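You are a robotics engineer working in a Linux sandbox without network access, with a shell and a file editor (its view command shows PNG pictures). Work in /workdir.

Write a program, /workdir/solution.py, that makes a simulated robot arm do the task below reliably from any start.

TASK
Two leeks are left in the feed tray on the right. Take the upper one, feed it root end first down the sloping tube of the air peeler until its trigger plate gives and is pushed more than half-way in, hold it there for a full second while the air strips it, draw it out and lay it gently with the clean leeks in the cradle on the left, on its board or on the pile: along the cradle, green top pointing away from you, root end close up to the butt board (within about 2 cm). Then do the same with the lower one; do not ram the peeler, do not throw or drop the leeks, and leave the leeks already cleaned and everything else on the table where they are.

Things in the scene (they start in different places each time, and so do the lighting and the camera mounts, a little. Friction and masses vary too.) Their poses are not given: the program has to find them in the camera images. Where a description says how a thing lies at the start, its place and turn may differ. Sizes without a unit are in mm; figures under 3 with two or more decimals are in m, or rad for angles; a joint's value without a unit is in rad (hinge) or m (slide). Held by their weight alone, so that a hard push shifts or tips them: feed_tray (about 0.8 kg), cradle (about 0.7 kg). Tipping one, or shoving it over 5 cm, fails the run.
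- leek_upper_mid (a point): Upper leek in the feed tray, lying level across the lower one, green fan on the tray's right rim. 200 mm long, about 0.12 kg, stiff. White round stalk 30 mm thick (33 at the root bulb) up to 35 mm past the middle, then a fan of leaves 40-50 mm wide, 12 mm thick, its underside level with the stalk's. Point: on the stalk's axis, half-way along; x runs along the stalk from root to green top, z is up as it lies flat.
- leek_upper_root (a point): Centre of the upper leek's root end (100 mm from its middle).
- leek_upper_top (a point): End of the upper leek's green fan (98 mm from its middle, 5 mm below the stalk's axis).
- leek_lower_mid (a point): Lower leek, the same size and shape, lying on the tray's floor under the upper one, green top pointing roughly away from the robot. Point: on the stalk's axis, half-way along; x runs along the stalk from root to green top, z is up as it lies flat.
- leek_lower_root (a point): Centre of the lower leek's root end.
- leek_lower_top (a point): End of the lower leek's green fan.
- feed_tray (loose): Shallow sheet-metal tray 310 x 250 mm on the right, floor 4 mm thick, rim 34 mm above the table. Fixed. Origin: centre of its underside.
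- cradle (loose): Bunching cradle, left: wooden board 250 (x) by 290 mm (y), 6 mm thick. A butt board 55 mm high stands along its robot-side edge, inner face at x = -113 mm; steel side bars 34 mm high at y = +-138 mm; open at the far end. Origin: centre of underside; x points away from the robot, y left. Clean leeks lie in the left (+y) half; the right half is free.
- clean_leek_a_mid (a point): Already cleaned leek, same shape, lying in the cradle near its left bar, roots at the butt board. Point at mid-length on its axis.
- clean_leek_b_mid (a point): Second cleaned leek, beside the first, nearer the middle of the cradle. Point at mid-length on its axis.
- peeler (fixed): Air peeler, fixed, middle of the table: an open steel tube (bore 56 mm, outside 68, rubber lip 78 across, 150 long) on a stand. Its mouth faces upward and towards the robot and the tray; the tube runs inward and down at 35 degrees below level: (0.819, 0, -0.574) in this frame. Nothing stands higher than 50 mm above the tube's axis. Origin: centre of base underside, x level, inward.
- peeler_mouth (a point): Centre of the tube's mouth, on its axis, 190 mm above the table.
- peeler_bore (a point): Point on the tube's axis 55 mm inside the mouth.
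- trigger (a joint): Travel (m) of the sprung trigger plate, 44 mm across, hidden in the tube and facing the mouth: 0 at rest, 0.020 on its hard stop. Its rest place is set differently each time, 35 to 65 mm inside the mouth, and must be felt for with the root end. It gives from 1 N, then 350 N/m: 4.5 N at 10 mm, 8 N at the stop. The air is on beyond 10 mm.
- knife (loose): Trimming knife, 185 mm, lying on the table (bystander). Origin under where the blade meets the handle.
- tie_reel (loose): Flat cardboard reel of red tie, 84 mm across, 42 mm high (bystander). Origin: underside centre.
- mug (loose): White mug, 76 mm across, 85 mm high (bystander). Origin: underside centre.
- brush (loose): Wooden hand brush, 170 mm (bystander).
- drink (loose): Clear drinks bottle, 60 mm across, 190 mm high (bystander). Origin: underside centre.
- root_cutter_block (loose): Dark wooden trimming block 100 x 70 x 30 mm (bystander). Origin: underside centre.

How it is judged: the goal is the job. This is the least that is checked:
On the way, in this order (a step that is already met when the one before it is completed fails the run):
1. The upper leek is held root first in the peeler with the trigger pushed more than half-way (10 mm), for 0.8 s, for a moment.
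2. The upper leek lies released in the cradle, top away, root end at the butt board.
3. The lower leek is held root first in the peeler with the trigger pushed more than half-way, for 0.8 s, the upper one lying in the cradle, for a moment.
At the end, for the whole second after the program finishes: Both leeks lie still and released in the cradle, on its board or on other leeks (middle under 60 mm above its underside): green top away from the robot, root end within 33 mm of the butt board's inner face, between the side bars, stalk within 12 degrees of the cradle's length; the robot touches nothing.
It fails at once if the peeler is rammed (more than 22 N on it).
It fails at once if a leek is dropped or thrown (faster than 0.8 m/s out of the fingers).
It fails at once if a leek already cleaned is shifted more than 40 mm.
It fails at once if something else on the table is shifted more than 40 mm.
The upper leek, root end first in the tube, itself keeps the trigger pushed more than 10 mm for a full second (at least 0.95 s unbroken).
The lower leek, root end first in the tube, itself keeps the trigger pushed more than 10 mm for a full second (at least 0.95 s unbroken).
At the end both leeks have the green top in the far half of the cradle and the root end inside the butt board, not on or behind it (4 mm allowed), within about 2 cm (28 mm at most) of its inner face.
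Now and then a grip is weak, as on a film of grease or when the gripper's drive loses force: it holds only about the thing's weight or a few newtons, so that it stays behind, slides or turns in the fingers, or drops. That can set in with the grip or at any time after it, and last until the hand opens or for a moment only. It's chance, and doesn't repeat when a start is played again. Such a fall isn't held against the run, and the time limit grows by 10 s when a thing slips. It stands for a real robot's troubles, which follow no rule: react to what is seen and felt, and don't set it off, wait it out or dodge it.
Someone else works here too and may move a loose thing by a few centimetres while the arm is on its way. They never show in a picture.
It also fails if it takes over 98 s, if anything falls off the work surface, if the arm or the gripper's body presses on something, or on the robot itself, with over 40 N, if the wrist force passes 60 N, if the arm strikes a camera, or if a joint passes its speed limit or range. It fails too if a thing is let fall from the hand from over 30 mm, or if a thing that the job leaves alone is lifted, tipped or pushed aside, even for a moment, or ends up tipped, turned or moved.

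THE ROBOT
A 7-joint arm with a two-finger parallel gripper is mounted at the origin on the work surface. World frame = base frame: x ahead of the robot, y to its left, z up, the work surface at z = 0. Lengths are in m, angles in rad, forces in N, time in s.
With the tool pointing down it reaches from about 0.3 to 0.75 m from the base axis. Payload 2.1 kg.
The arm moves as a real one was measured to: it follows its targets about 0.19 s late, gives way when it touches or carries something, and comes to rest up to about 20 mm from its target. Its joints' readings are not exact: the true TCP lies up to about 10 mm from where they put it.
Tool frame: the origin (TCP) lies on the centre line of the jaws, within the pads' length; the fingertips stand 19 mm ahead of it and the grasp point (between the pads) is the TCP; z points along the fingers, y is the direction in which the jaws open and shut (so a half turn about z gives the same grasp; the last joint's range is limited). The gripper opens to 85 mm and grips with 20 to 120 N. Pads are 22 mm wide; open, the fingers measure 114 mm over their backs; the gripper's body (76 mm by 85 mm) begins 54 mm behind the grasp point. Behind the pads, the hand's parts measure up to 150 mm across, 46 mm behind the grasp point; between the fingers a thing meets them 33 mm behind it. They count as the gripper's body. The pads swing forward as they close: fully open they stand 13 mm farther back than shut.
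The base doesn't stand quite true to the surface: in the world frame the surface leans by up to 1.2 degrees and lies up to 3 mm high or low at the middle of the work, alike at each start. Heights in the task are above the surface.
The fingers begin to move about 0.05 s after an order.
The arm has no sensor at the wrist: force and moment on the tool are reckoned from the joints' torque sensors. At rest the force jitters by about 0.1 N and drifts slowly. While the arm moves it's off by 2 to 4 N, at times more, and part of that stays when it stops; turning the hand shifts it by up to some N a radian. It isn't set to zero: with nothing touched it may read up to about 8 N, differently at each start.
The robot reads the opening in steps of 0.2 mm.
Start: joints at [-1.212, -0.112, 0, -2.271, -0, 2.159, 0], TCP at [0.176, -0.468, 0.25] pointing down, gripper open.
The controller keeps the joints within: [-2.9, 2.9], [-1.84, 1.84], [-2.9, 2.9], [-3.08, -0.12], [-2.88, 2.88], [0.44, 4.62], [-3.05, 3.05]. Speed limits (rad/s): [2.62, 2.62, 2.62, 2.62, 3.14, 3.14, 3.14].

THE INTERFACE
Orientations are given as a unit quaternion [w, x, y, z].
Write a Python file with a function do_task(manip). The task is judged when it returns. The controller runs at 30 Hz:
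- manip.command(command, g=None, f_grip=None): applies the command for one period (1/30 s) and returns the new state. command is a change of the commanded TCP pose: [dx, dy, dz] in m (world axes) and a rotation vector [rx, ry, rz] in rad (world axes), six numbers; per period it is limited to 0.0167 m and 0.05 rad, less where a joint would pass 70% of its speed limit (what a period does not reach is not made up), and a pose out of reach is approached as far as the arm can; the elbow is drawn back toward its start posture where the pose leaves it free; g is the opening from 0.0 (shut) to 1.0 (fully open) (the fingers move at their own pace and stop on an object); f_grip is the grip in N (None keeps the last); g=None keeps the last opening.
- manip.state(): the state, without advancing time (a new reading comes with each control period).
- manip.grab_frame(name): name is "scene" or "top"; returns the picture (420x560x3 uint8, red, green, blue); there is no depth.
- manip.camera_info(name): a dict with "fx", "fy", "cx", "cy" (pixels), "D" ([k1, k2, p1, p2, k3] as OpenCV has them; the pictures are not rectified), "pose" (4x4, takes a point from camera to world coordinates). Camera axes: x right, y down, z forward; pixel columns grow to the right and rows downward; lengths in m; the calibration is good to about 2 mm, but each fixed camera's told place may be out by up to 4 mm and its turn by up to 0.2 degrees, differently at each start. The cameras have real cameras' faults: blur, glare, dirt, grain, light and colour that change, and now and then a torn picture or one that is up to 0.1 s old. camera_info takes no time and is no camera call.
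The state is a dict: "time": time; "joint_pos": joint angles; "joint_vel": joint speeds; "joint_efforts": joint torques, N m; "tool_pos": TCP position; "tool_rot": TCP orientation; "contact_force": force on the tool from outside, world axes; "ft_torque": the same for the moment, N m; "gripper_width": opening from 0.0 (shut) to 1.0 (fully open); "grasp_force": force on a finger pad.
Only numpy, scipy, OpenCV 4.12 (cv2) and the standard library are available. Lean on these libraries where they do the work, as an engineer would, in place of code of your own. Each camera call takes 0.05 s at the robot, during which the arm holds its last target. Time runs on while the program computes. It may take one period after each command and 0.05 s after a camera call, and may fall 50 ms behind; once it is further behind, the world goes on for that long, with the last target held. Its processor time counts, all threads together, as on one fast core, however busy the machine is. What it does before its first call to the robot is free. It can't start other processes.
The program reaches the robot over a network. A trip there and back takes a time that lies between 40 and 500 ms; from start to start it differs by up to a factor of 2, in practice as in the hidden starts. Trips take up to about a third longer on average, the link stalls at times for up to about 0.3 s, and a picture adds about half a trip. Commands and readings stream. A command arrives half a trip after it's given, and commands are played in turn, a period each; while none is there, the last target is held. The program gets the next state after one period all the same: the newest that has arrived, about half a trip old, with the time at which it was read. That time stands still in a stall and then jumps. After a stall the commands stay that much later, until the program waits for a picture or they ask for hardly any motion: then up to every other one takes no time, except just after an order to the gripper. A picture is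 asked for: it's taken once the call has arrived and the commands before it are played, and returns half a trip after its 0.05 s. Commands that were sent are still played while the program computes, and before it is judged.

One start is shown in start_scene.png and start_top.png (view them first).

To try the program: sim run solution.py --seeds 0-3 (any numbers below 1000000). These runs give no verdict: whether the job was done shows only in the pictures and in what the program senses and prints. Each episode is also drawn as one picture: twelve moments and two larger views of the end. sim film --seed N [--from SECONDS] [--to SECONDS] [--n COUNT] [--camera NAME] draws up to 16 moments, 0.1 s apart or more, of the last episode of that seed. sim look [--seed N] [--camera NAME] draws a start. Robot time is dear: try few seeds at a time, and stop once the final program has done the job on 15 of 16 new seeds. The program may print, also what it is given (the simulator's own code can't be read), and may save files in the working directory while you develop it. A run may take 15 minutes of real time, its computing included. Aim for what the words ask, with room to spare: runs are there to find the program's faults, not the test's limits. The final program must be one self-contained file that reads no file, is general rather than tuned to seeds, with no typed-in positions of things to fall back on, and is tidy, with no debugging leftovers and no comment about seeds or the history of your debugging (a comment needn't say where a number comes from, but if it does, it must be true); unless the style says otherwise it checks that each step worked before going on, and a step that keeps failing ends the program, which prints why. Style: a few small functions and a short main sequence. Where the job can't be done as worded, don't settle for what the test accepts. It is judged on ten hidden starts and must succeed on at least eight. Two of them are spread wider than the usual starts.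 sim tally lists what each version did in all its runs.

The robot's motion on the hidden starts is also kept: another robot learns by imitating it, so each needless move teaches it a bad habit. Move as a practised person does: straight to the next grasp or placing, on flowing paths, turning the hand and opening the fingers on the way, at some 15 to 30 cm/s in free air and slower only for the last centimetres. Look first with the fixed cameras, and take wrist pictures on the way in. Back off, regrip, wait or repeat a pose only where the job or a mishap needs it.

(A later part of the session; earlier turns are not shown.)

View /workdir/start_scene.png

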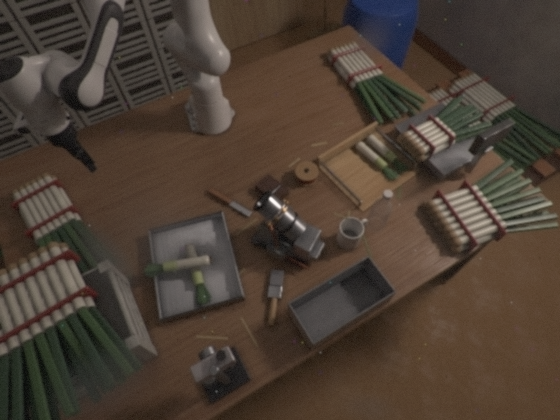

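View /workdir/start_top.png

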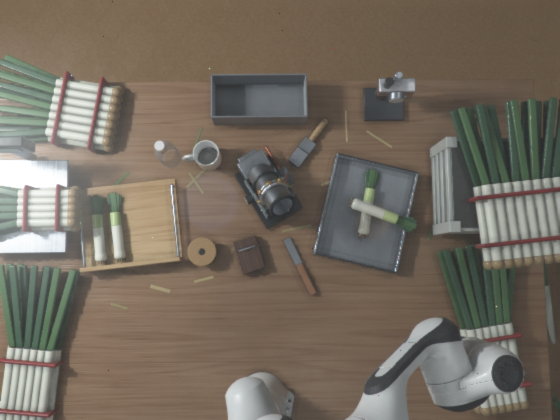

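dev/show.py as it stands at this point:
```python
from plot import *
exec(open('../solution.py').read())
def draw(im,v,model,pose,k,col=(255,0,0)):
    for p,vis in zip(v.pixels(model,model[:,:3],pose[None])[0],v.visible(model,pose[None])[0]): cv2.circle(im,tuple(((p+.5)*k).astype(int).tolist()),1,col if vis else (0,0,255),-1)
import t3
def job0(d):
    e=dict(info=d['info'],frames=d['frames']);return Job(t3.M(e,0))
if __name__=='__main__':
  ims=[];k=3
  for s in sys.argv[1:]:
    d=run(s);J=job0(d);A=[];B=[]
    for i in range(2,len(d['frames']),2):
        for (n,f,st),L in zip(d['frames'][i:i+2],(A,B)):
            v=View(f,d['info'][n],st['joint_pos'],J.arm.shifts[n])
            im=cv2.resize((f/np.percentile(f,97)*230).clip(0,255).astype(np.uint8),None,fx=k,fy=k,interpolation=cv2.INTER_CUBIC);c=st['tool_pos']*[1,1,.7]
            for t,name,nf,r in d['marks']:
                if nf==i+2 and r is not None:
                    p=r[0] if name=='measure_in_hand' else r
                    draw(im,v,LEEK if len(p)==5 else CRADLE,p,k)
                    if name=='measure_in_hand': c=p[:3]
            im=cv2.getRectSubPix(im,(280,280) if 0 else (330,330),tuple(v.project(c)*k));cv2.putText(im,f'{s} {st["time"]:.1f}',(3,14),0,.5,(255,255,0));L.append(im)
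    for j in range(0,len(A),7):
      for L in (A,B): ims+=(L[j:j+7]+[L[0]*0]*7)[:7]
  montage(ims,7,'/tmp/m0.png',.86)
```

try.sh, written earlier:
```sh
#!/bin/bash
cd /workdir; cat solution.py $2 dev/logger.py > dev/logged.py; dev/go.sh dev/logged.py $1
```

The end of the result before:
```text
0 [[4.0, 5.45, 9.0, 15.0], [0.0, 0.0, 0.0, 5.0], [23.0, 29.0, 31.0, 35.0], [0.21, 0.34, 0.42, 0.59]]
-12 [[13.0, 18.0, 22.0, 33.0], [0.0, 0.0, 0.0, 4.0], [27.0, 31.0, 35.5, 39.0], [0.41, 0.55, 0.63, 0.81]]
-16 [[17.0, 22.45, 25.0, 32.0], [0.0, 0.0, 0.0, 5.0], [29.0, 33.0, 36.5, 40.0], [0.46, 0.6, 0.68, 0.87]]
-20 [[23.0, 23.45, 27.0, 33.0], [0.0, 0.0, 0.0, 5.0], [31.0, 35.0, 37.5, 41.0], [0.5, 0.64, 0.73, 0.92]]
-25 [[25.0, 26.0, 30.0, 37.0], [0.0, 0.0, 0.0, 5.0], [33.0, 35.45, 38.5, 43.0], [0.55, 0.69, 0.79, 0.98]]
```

```bash
cd /workdir; dev/try.sh 8-11 dev/probe.py; cd dev; python3 show.py 8 9 11
```

View /tmp/m0.png

```text
seed 8: ran (84.43 s, 2.33 s of it while the program computed)
  peaks (forces smoothed over 0.04 s; joint_speed as a share of its limit): {'wrist_N': 10.68, 'joint_speed': 0.68}
  printed:
    1.1 register [10.  -1.1  0. ]
    5.1 lower False [ 1.2 -0.3  0.5  1.   0.9 -7.1]
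    5.6 grasp True 28.4 62
    9.0 measure_in_hand slide 3 turn -1.7 score 0.49 rooterr [ 2.9 -2.7  4.4] vis [23, 42] jaw 1 q7 2.71
    9.0 bare_length true slide 2
    10.9 feed False depth 5 room 96 F [-9.3  3.5  6.6]
    13.1 measure_in_hand slide 1 turn -1.1 score 0.44 rooterr [ 1.6 -6.4  1.8] vis [24, 46] jaw 1 q7 2.83
    13.1 bare_length true slide 0
    15.0 feed False depth 6 room 98 F [-9.8  4.4  4.4]
    19.0 measure_in_hand slide -3 turn -2.0 score 0.42 rooterr [-2.6  1.7  4.2] vis [9, 39] jaw 1 q7 0.47
    21.4 lower True [ 2.4 -1.9 -1.3  0.  -1.6  0.2]
    The upper leek: the leek shifted in the fingers or would not go in.
    23.8 find_leeks [([0.55, 0.32, -0.11], 0.87), ([0.54, 0.38, -0.06], 0.86), ([0.5, -0.22, 0.45], 0.63), ([0.43, -0.58, -3.11], 0.45), ([0.38, -0.52, -0.91], 0.41)]
    26.7 find_leeks [([0.55, 0.32, -0.11], 0.87), ([0.54, 0.38, -0.06], 0.87), ([0.47, -0.31, -1.17], 0.78), ([0.5, -0.22, 0.39], 0.71), ([0.41, -0.52, -2.03], 0.43)]
    26.8 with_height [ 0.473 -0.307  0.052 -1.156 -0.026] [0.29 0.49]
    26.8 lies_well False gap 31.4 across -512.5 yaw -63.1
    30.5 lower False [ 0.2  0.3  0.5  1.7  0.4 -1.4]
    31.0 grasp True 28.4 62
    34.4 measure_in_hand slide 1 turn -1.0 score 0.49 rooterr [ 1.5 -4.8 -0.3] vis [25, 45] jaw 1 q7 2.72
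    34.4 bare_length true slide 0
    PROBE [[23.7, 9.1, 11.6, 12.2], [0.6, -1.9, 3.2, -3.1]] centre up 7.3 left -0.3
    54.0 feed True depth 27 room 98 F [-8.2 11.7  1.8]
    58.2 measure_in_hand slide -5 turn 0.6 score 0.37 rooterr [-4.9 -2.3 -0.9] vis [24, 33] jaw 1 q7 0.65
    60.2 lower True [-4.  -0.7  1.2  7.4 -1.4  1.4]
    64.4 follow leek [-2. -4.  0. 58.  0.] [0.46 0.54]
    64.4 lies_well True gap 10.0 across -4.1 yaw 3.2
    65.9 lower False [-2.3  0.2  3.5  1.  -0.8 16.9]
    66.5 grasp True 28.1 63
    70.6 measure_in_hand slide 1 turn -1.9 score 0.48 rooterr [ 0.9 -1.  -1. ] vis [26, 44] jaw 1 q7 2.73
    70.6 bare_length true slide 1
    75.6 feed True depth 74 room 97 F [-9.5  3.   6.7]
    79.7 measure_in_hand slide -4 turn -3.0 score 0.31 rooterr [-3.6  5.4  6.8] vis [23, 30] jaw 1 q7 0.64
    81.1 lower True [  0.7  -3.4  11.6 -13.   -0.2   1.5]
    83.0 follow leek [  -1.  -11.    0. -137.    0.] [0.41 0.49]
    83.0 lies_well True gap 12.0 across -10.5 yaw -7.5
    Both leeks are peeled and lie in the cradle.
seed 9: ran (60.13 s, 1.59 s of it while the program computed)
  peaks (forces smoothed over 0.04 s; joint_speed as a share of its limit): {'wrist_N': 10.22, 'joint_speed': 0.58}
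  printed:
    1.0 register [-2.   0.3  0. ]
    4.7 lower False [ 2.  -1.3  1.7  2.4  1.3 -7.3]
    5.2 grasp True 28.4 62
    8.8 measure_in_hand slide 4 turn -1.1 score 0.50 rooterr [ 4.5 -1.8  4.4] vis [24, 45] jaw 1 q7 2.74
    8.8 bare_length true slide 1
    10.9 feed False depth 8 room 97 F [-11.1  -4.1   7.1]
    12.9 measure_in_hand slide 7 turn -0.7 score 0.45 rooterr [ 6.8 -3.6  2.9] vis [24, 44] jaw 1 q7 2.83
    12.9 bare_length true slide 4
    PROBE [[1.9, 3.1, 8.8, 13.6], [-1.2, 0.7, 1.8, 1.4]] centre up -0.6 left -2.4
    29.6 feed True depth 29 room 94 F [-6.5  1.8  0.6]
    33.7 measure_in_hand slide -11 turn 1.1 score 0.29 rooterr [-10.7   0.9  -2.4] vis [21, 34] jaw 1 q7 0.74
    35.6 lower True [-3.2 -1.7  1.   5.  -1.3  0.8]
    40.1 follow leek [ 8. -6.  0. 46.  0.] [0.29 0.5 ]
    40.1 lies_well True gap 20.1 across -5.9 yaw 2.4
    41.6 lower False [ 1.   1.   1.   8.6 -3.9  4.4]
    42.2 grasp True 27.9 65
    46.1 measure_in_hand slide -3 turn -1.2 score 0.52 rooterr [-2.5  2.5  3.9] vis [26, 42] jaw 1 q7 2.77
    46.1 bare_length true slide -7
    50.5 feed True depth 61 room 105 F [-11.8  -3.9   5.3]
    54.5 measure_in_hand slide -12 turn -3.0 score 0.28 rooterr [-12.2   2.7   7.4] vis [21, 33] jaw 1 q7 0.74
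    56.6 lower True [ 0.9  0.3  1.6  8.4 -1.9 -0.8]
    58.7 follow leek [  5.  -4.   0. -59.   0.] [0.41 0.49]
    58.7 lies_well True gap 17.2 across -3.9 yaw -3.1
    Both leeks are peeled and lie in the cradle.
seed 10: ran (56.02 s, 1.48 s of it while the program computed)
  peaks (forces smoothed over 0.04 s; joint_speed as a share of its limit): {'wrist_N': 12.67, 'joint_speed': 0.59}
  printed:
    0.9 register [6.7 1.6 0. ]
    4.6 lower False [ 2.2 -1.2  1.3  1.1  0.6 -6.8]
    5.1 grasp True 28.4 62
    8.6 measure_in_hand slide 7 turn -0.3 score 0.51 rooterr [ 7.1 -0.1 -0.8] vis [29, 41] jaw 1 q7 2.52
    8.6 bare_length true slide 5
    PROBE [[1.9, 0.6, 7.2, 8.5], [-5.4, 2.7, 2.1, 0.4]] centre up 0.6 left -0.7
    24.9 feed True depth 29 room 93 F [-2.5  8.   3. ]
    29.1 measure_in_hand slide -6 turn -1.9 score 0.35 rooterr [-6.   0.4  4.9] vis [24, 31] jaw 1 q7 0.73
    31.0 lower True [-3.9 -1.6  2.6  7.7 -2.2  1.4]
    35.1 lies_well True gap 13.5 across -3.4 yaw -2.9
    36.6 lower False [-2.4  0.7  1.9  1.  -0.4 10.5]
    37.1 grasp True 27.9 65
    41.0 measure_in_hand slide 3 turn -3.7 score 0.50 rooterr [ 2.8 -1.1  6.6] vis [29, 45] jaw 1 q7 2.55
    41.0 bare_length true slide 3
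    46.1 feed True depth 76 room 95 F [-5.2 -1.4  6.2]
    50.5 measure_in_hand slide -4 turn -1.6 score 0.31 rooterr [-4.2  4.1  3.7] vis [24, 30] jaw 1 q7 0.74
    52.4 lower True [-0.   1.9  1.6 10.5 -3.7  3.4]
    54.6 lies_well True gap 12.2 across -3.9 yaw -2.8
    Both leeks are peeled and lie in the cradle.
seed 11: ran (58.49 s, 1.58 s of it while the program computed)
  peaks (forces smoothed over 0.04 s; joint_speed as a share of its limit): {'wrist_N': 17.26, 'joint_speed': 0.56}
  printed:
    1.0 register [ 5.1 -1.6  0. ]
    5.5 lower False [ 2.  -1.1  0.9  2.5 -1.   0.4]
    6.0 grasp True 28.1 64
    9.4 measure_in_hand slide 7 turn 0.7 score 0.42 rooterr [ 7.3 -4.1 -8.4] vis [31, 43] jaw -1 q7 -0.47
    9.4 bare_length true slide -1
    PROBE [[18.1, 9.2, -0.9, 10.2], [2.4, 0.3, -2.1, 2.8]] centre up 4.5 left -5.5
    26.0 feed True depth 28 room 99 F [-0.5 11.5 -1.5]
    30.1 follow cradle [0. 0. 0. 0.] [0.34 0.34]
    30.3 measure_in_hand slide -11 turn 0.4 score 0.25 rooterr [-10.6  -2.5  -1.6] vis [20, 31] jaw -1 q7 -2.30
    32.1 lower True [-3.2 -1.8  5.   5.3 -1.4  1.1]
    36.9 lies_well True gap 11.1 across -4.8 yaw -2.2
    38.4 lower False [ 1.1  1.7  1.2 10.6 -5.8 -5.6]
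    38.9 grasp True 27.9 64
    42.6 measure_in_hand slide 7 turn -2.4 score 0.45 rooterr [ 7.3 -6.9 -1.4] vis [29, 41] jaw 1 q7 2.80
    42.6 bare_length true slide 0
    47.4 feed True depth 62 room 98 F [-12.2   1.2   6.2]
    51.6 follow cradle [0. 0. 0. 0.] [0.29 0.29]
    51.7 measure_in_hand slide -7 turn 36.4 score 0.19 rooterr [ 17.4  -0.9 -73.5] vis [13, 28] jaw 1 q7 0.91
    52.3 measure_in_hand slide -16 turn 26.8 score 0.17 rooterr [ -1.8  -5.8 -61.8] vis [15, 33] jaw 1 q7 0.90
    54.9 lower True [-2.7 -2.8  0.7 16.6  0.4  0.4]
    57.0 follow cradle [0. 0. 0. 0.] [0.33 0.33]
    57.1 follow leek [-11. -11.   0. -34.   0.] [0.22 0.42]
    57.1 lies_well True gap 2.7 across -12.1 yaw -1.9
    Both leeks are peeled and lie in the cradle.
seed 8 drawn, picture: /workdir/pics/film_37_8.png
seed 9 drawn, picture: /workdir/pics/film_37_9.png
seed 10 drawn, picture: /workdir/pics/film_37_10.png
seed 11 drawn, picture: /workdir/pics/film_37_11.png
4 run
```

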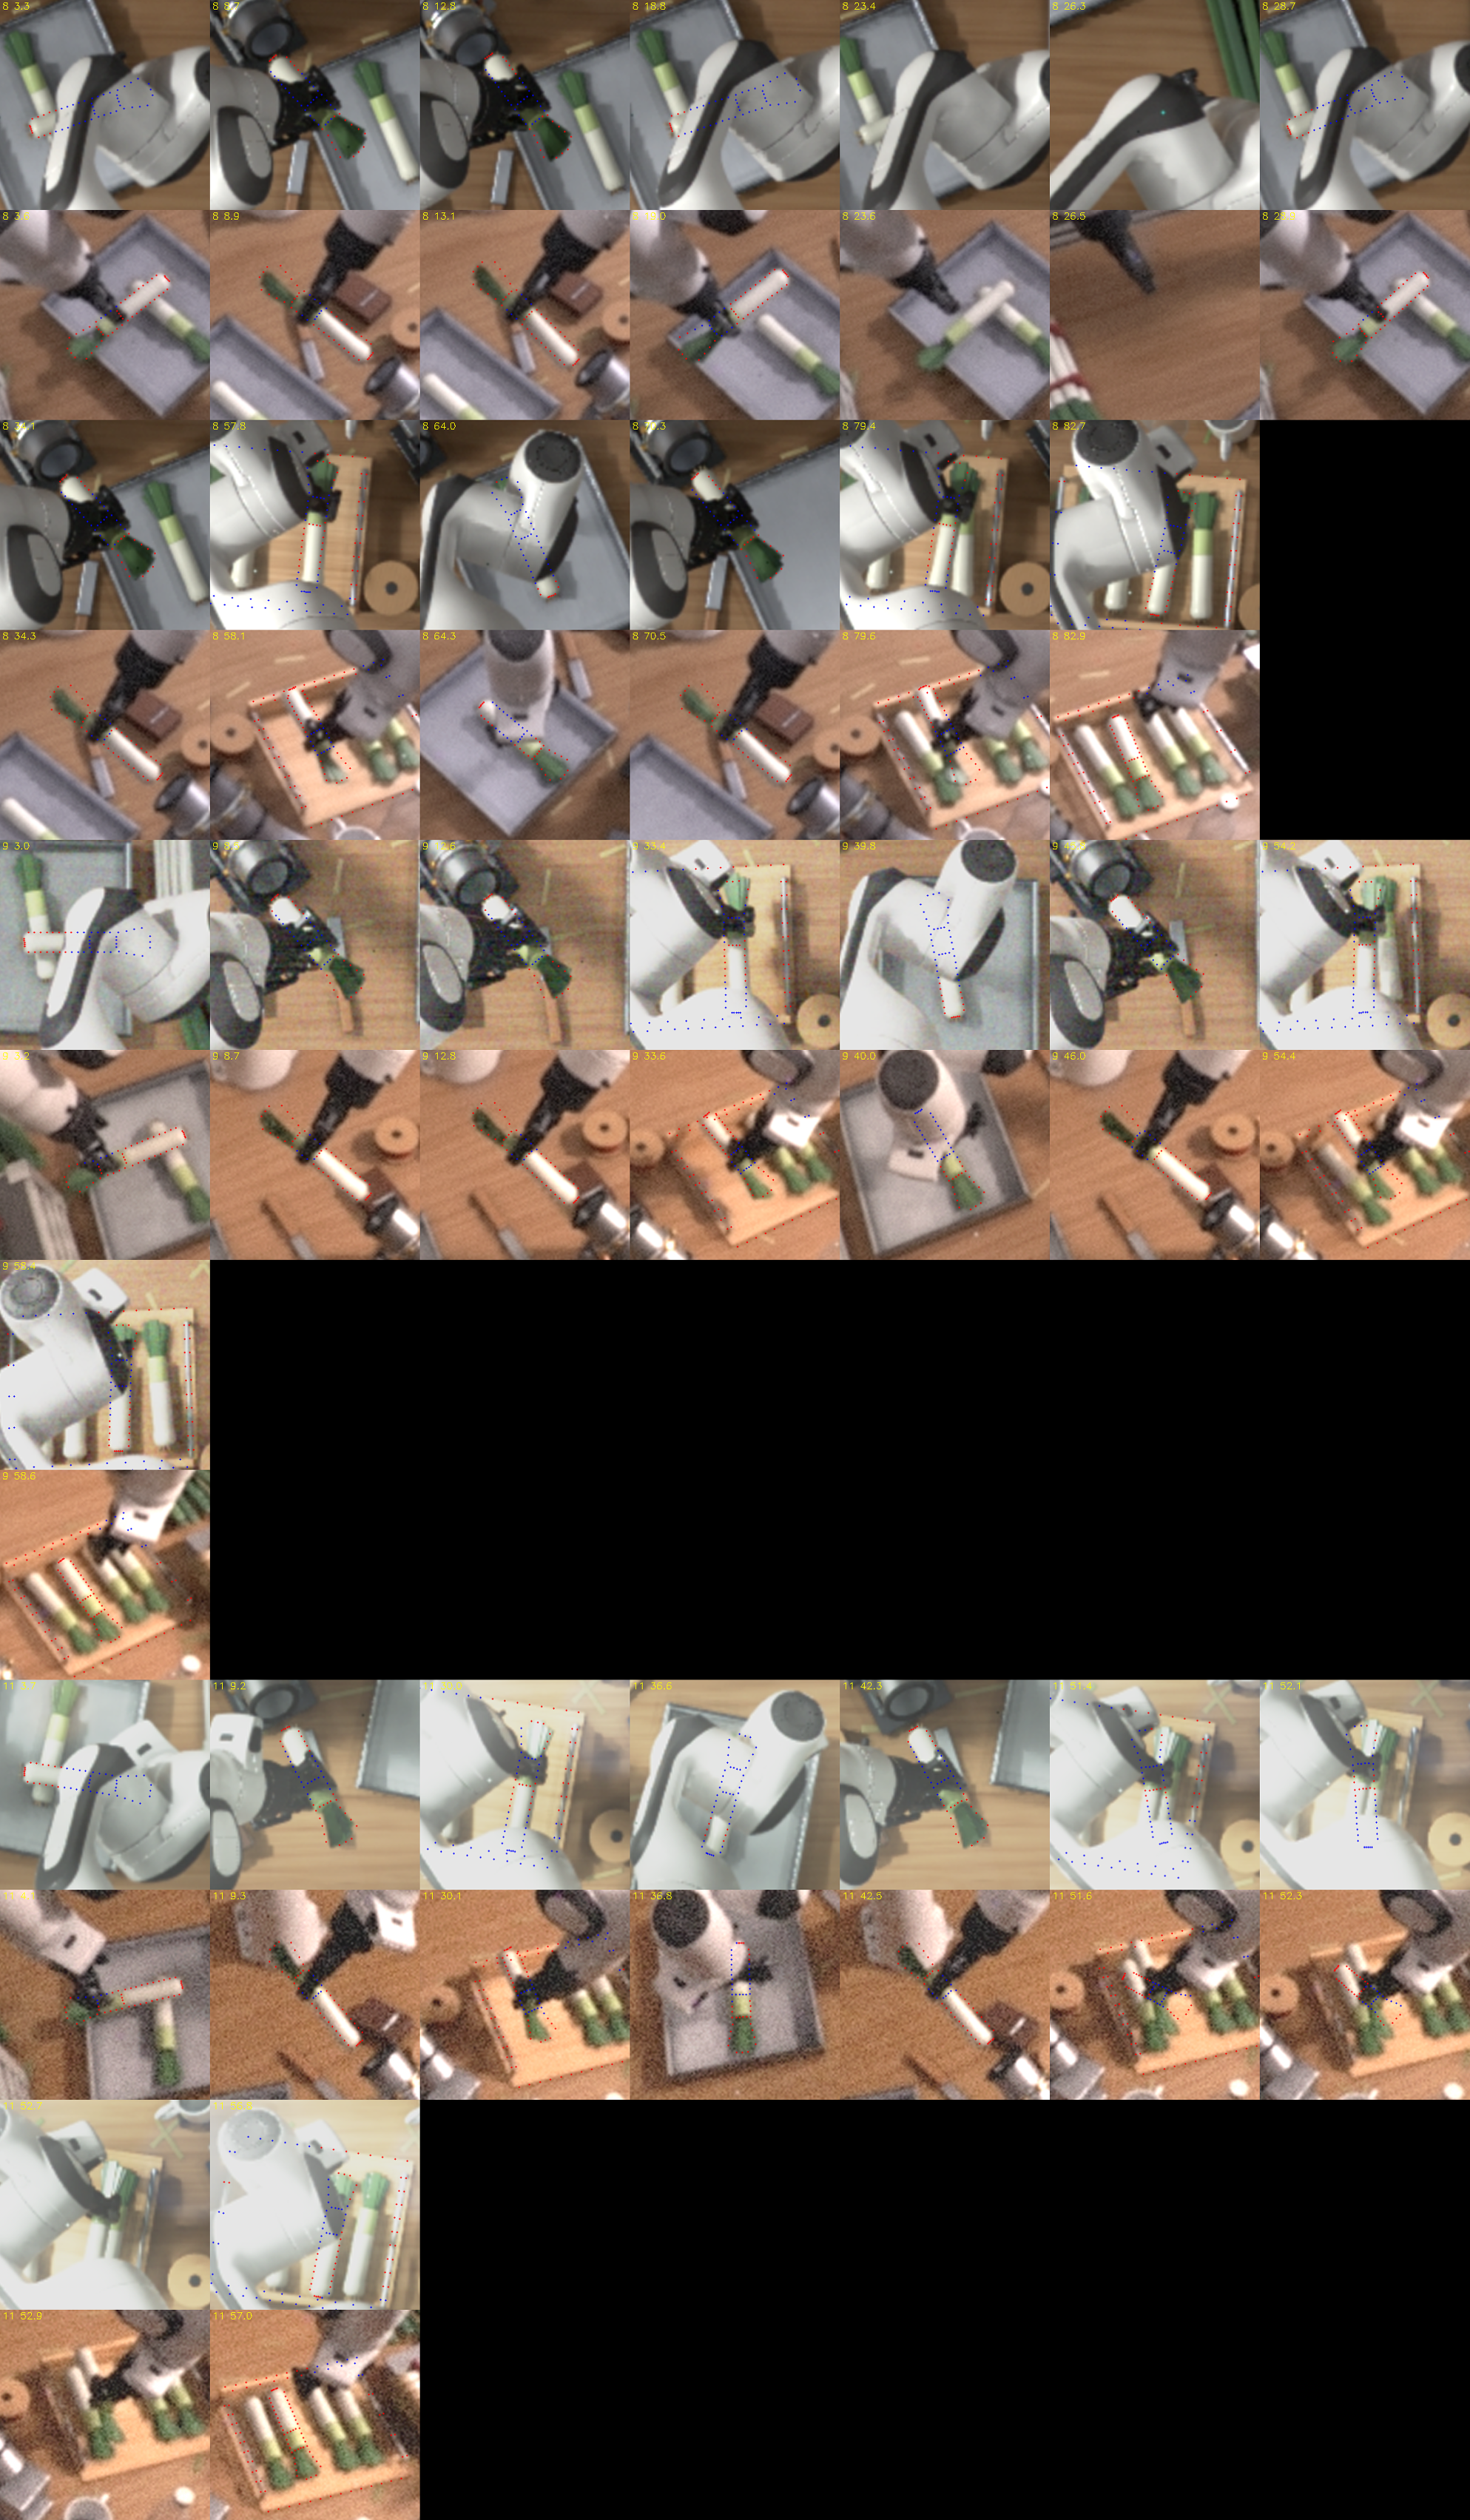

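```bash
cd /workdir/dev; cat > t8.py <<'E'
from show import *
def feeds(s):
    d=run(s);J=job0(d);t,c,p,F,M,w,gf,q=series(d)
    left=np.cross(UP,J.inward);left/=np.linalg.norm(left);B=np.array([J.inward,left,np.cross(J.inward,left)])
    Rr=Rotation.from_quat([np.roll(l[2]['tool_rot'],-1) for l in d['log']])
    for tm,name,nf,r in d['marks']:
        if name=='measure_in_hand' and r[0][2]>.2:
            st=d['frames'][nf-1][2];R0=Rotation.from_quat(np.roll(st['tool_rot'],-1));root=r[0][:3]-.1*heading(*r[0][3:]);loc=R0.inv().apply(root-st['tool_pos']-J.arm.offset)
            te=[m[0] for m in d['marks'] if m[1]=='feed' and m[0]>tm]
            if not te: continue
            k=(t>tm)&(t<min(te[0]+.7,tm+6.5));P=(p[k]+J.arm.offset+Rr[k].apply(loc)-J.mouth)@B.T*1e3
            f=F[k]@B.T;f-=np.median(f[(P[:,0]<-6)][-9:] if 0 else f[:np.argmax(P[:,0]>-6)][-9:],0);yield tm,t[k],P,f
if __name__=='__main__':
  ims=[]
  for s in sys.argv[1:]:
    for tm,t,P,f in feeds(s):
        i=np.argmax(P[:,0]>0);print(s,round(tm),'at mouth',P[i].round(1),'max F',f[np.argmax(-f[:,0])].round(1),'depth',P[:,0].max().round(), 'contact',P[np.argmax(f[:,0]<-2)].round(1))
        ims.append(np.vstack([panel(t,P*[.2,1,1],f'{s} root/5',470,150),panel(t,f,'F',470,150)]))
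  montage(ims,4,'/tmp/p.png')
E
python3 t8.py 4 8 9 10 11
```

View /tmp/p.png

```text
4 9 at mouth [ 1.2 -1.3  0.8] max F [-10.7   3.    2.5] depth 5.0 contact [ 4.6 -1.4  0.8]
4 13 at mouth [0.4 3.8 4.4] max F [-13.4   3.9   1.3] depth 66.0 contact [16.5 11.   1.6]
4 48 at mouth [ 1.1 -1.7  0. ] max F [-12.1   2.9   0.4] depth 69.0 contact [53.3 -0.4 -0.8]
8 9 at mouth [ 1.  -0.2 -0.2] max F [-9.3  1.3  2.3] depth 5.0 contact [ 3.7 -0.3 -0.1]
8 13 at mouth [ 0.6  9.4 -5.2] max F [-9.5  3.4  0.4] depth 6.0 contact [ 5.   8.3 -4.9]
8 34 at mouth [ 0.1 -0.  -0.6] max F [-9.9  2.8  0.1] depth 74.0 contact [58.2 -0.6 -0.8]
8 71 at mouth [ 0.7 -0.2 -0.6] max F [-10.6   2.    0.5] depth 74.0 contact [54.8 -0.2 -0.2]
9 9 at mouth [ 1.3  0.3 -0.3] max F [-10.    2.4   1.7] depth 8.0 contact [ 7.  -0.5 -0.8]
9 13 at mouth [ 0.7 -0.6  3.3] max F [-10.4   2.    1.1] depth 60.0 contact [42.1  1.1 -0.4]
9 46 at mouth [ 1.3  0.  -0.8] max F [-10.6   3.1   0.2] depth 61.0 contact [42.7  1.3  0.1]
10 9 at mouth [0.3 0.7 0. ] max F [-13.1   3.1   2.3] depth 74.0 contact [56.6 -1.  -0.9]
10 41 at mouth [0.5 1.5 0.5] max F [-10.2   2.4   1.8] depth 76.0 contact [59.4 -0.8 -0.8]
11 9 at mouth [ 0.4  0.9 -0.8] max F [-10.9   3.5   0.9] depth 62.0 contact [43.4  0.3 -0.4]
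11 43 at mouth [ 1.2 -0.1 -0.6] max F [-16.    2.7   3.6] depth 62.0 contact [46.5 -1.3 -1.1]
```

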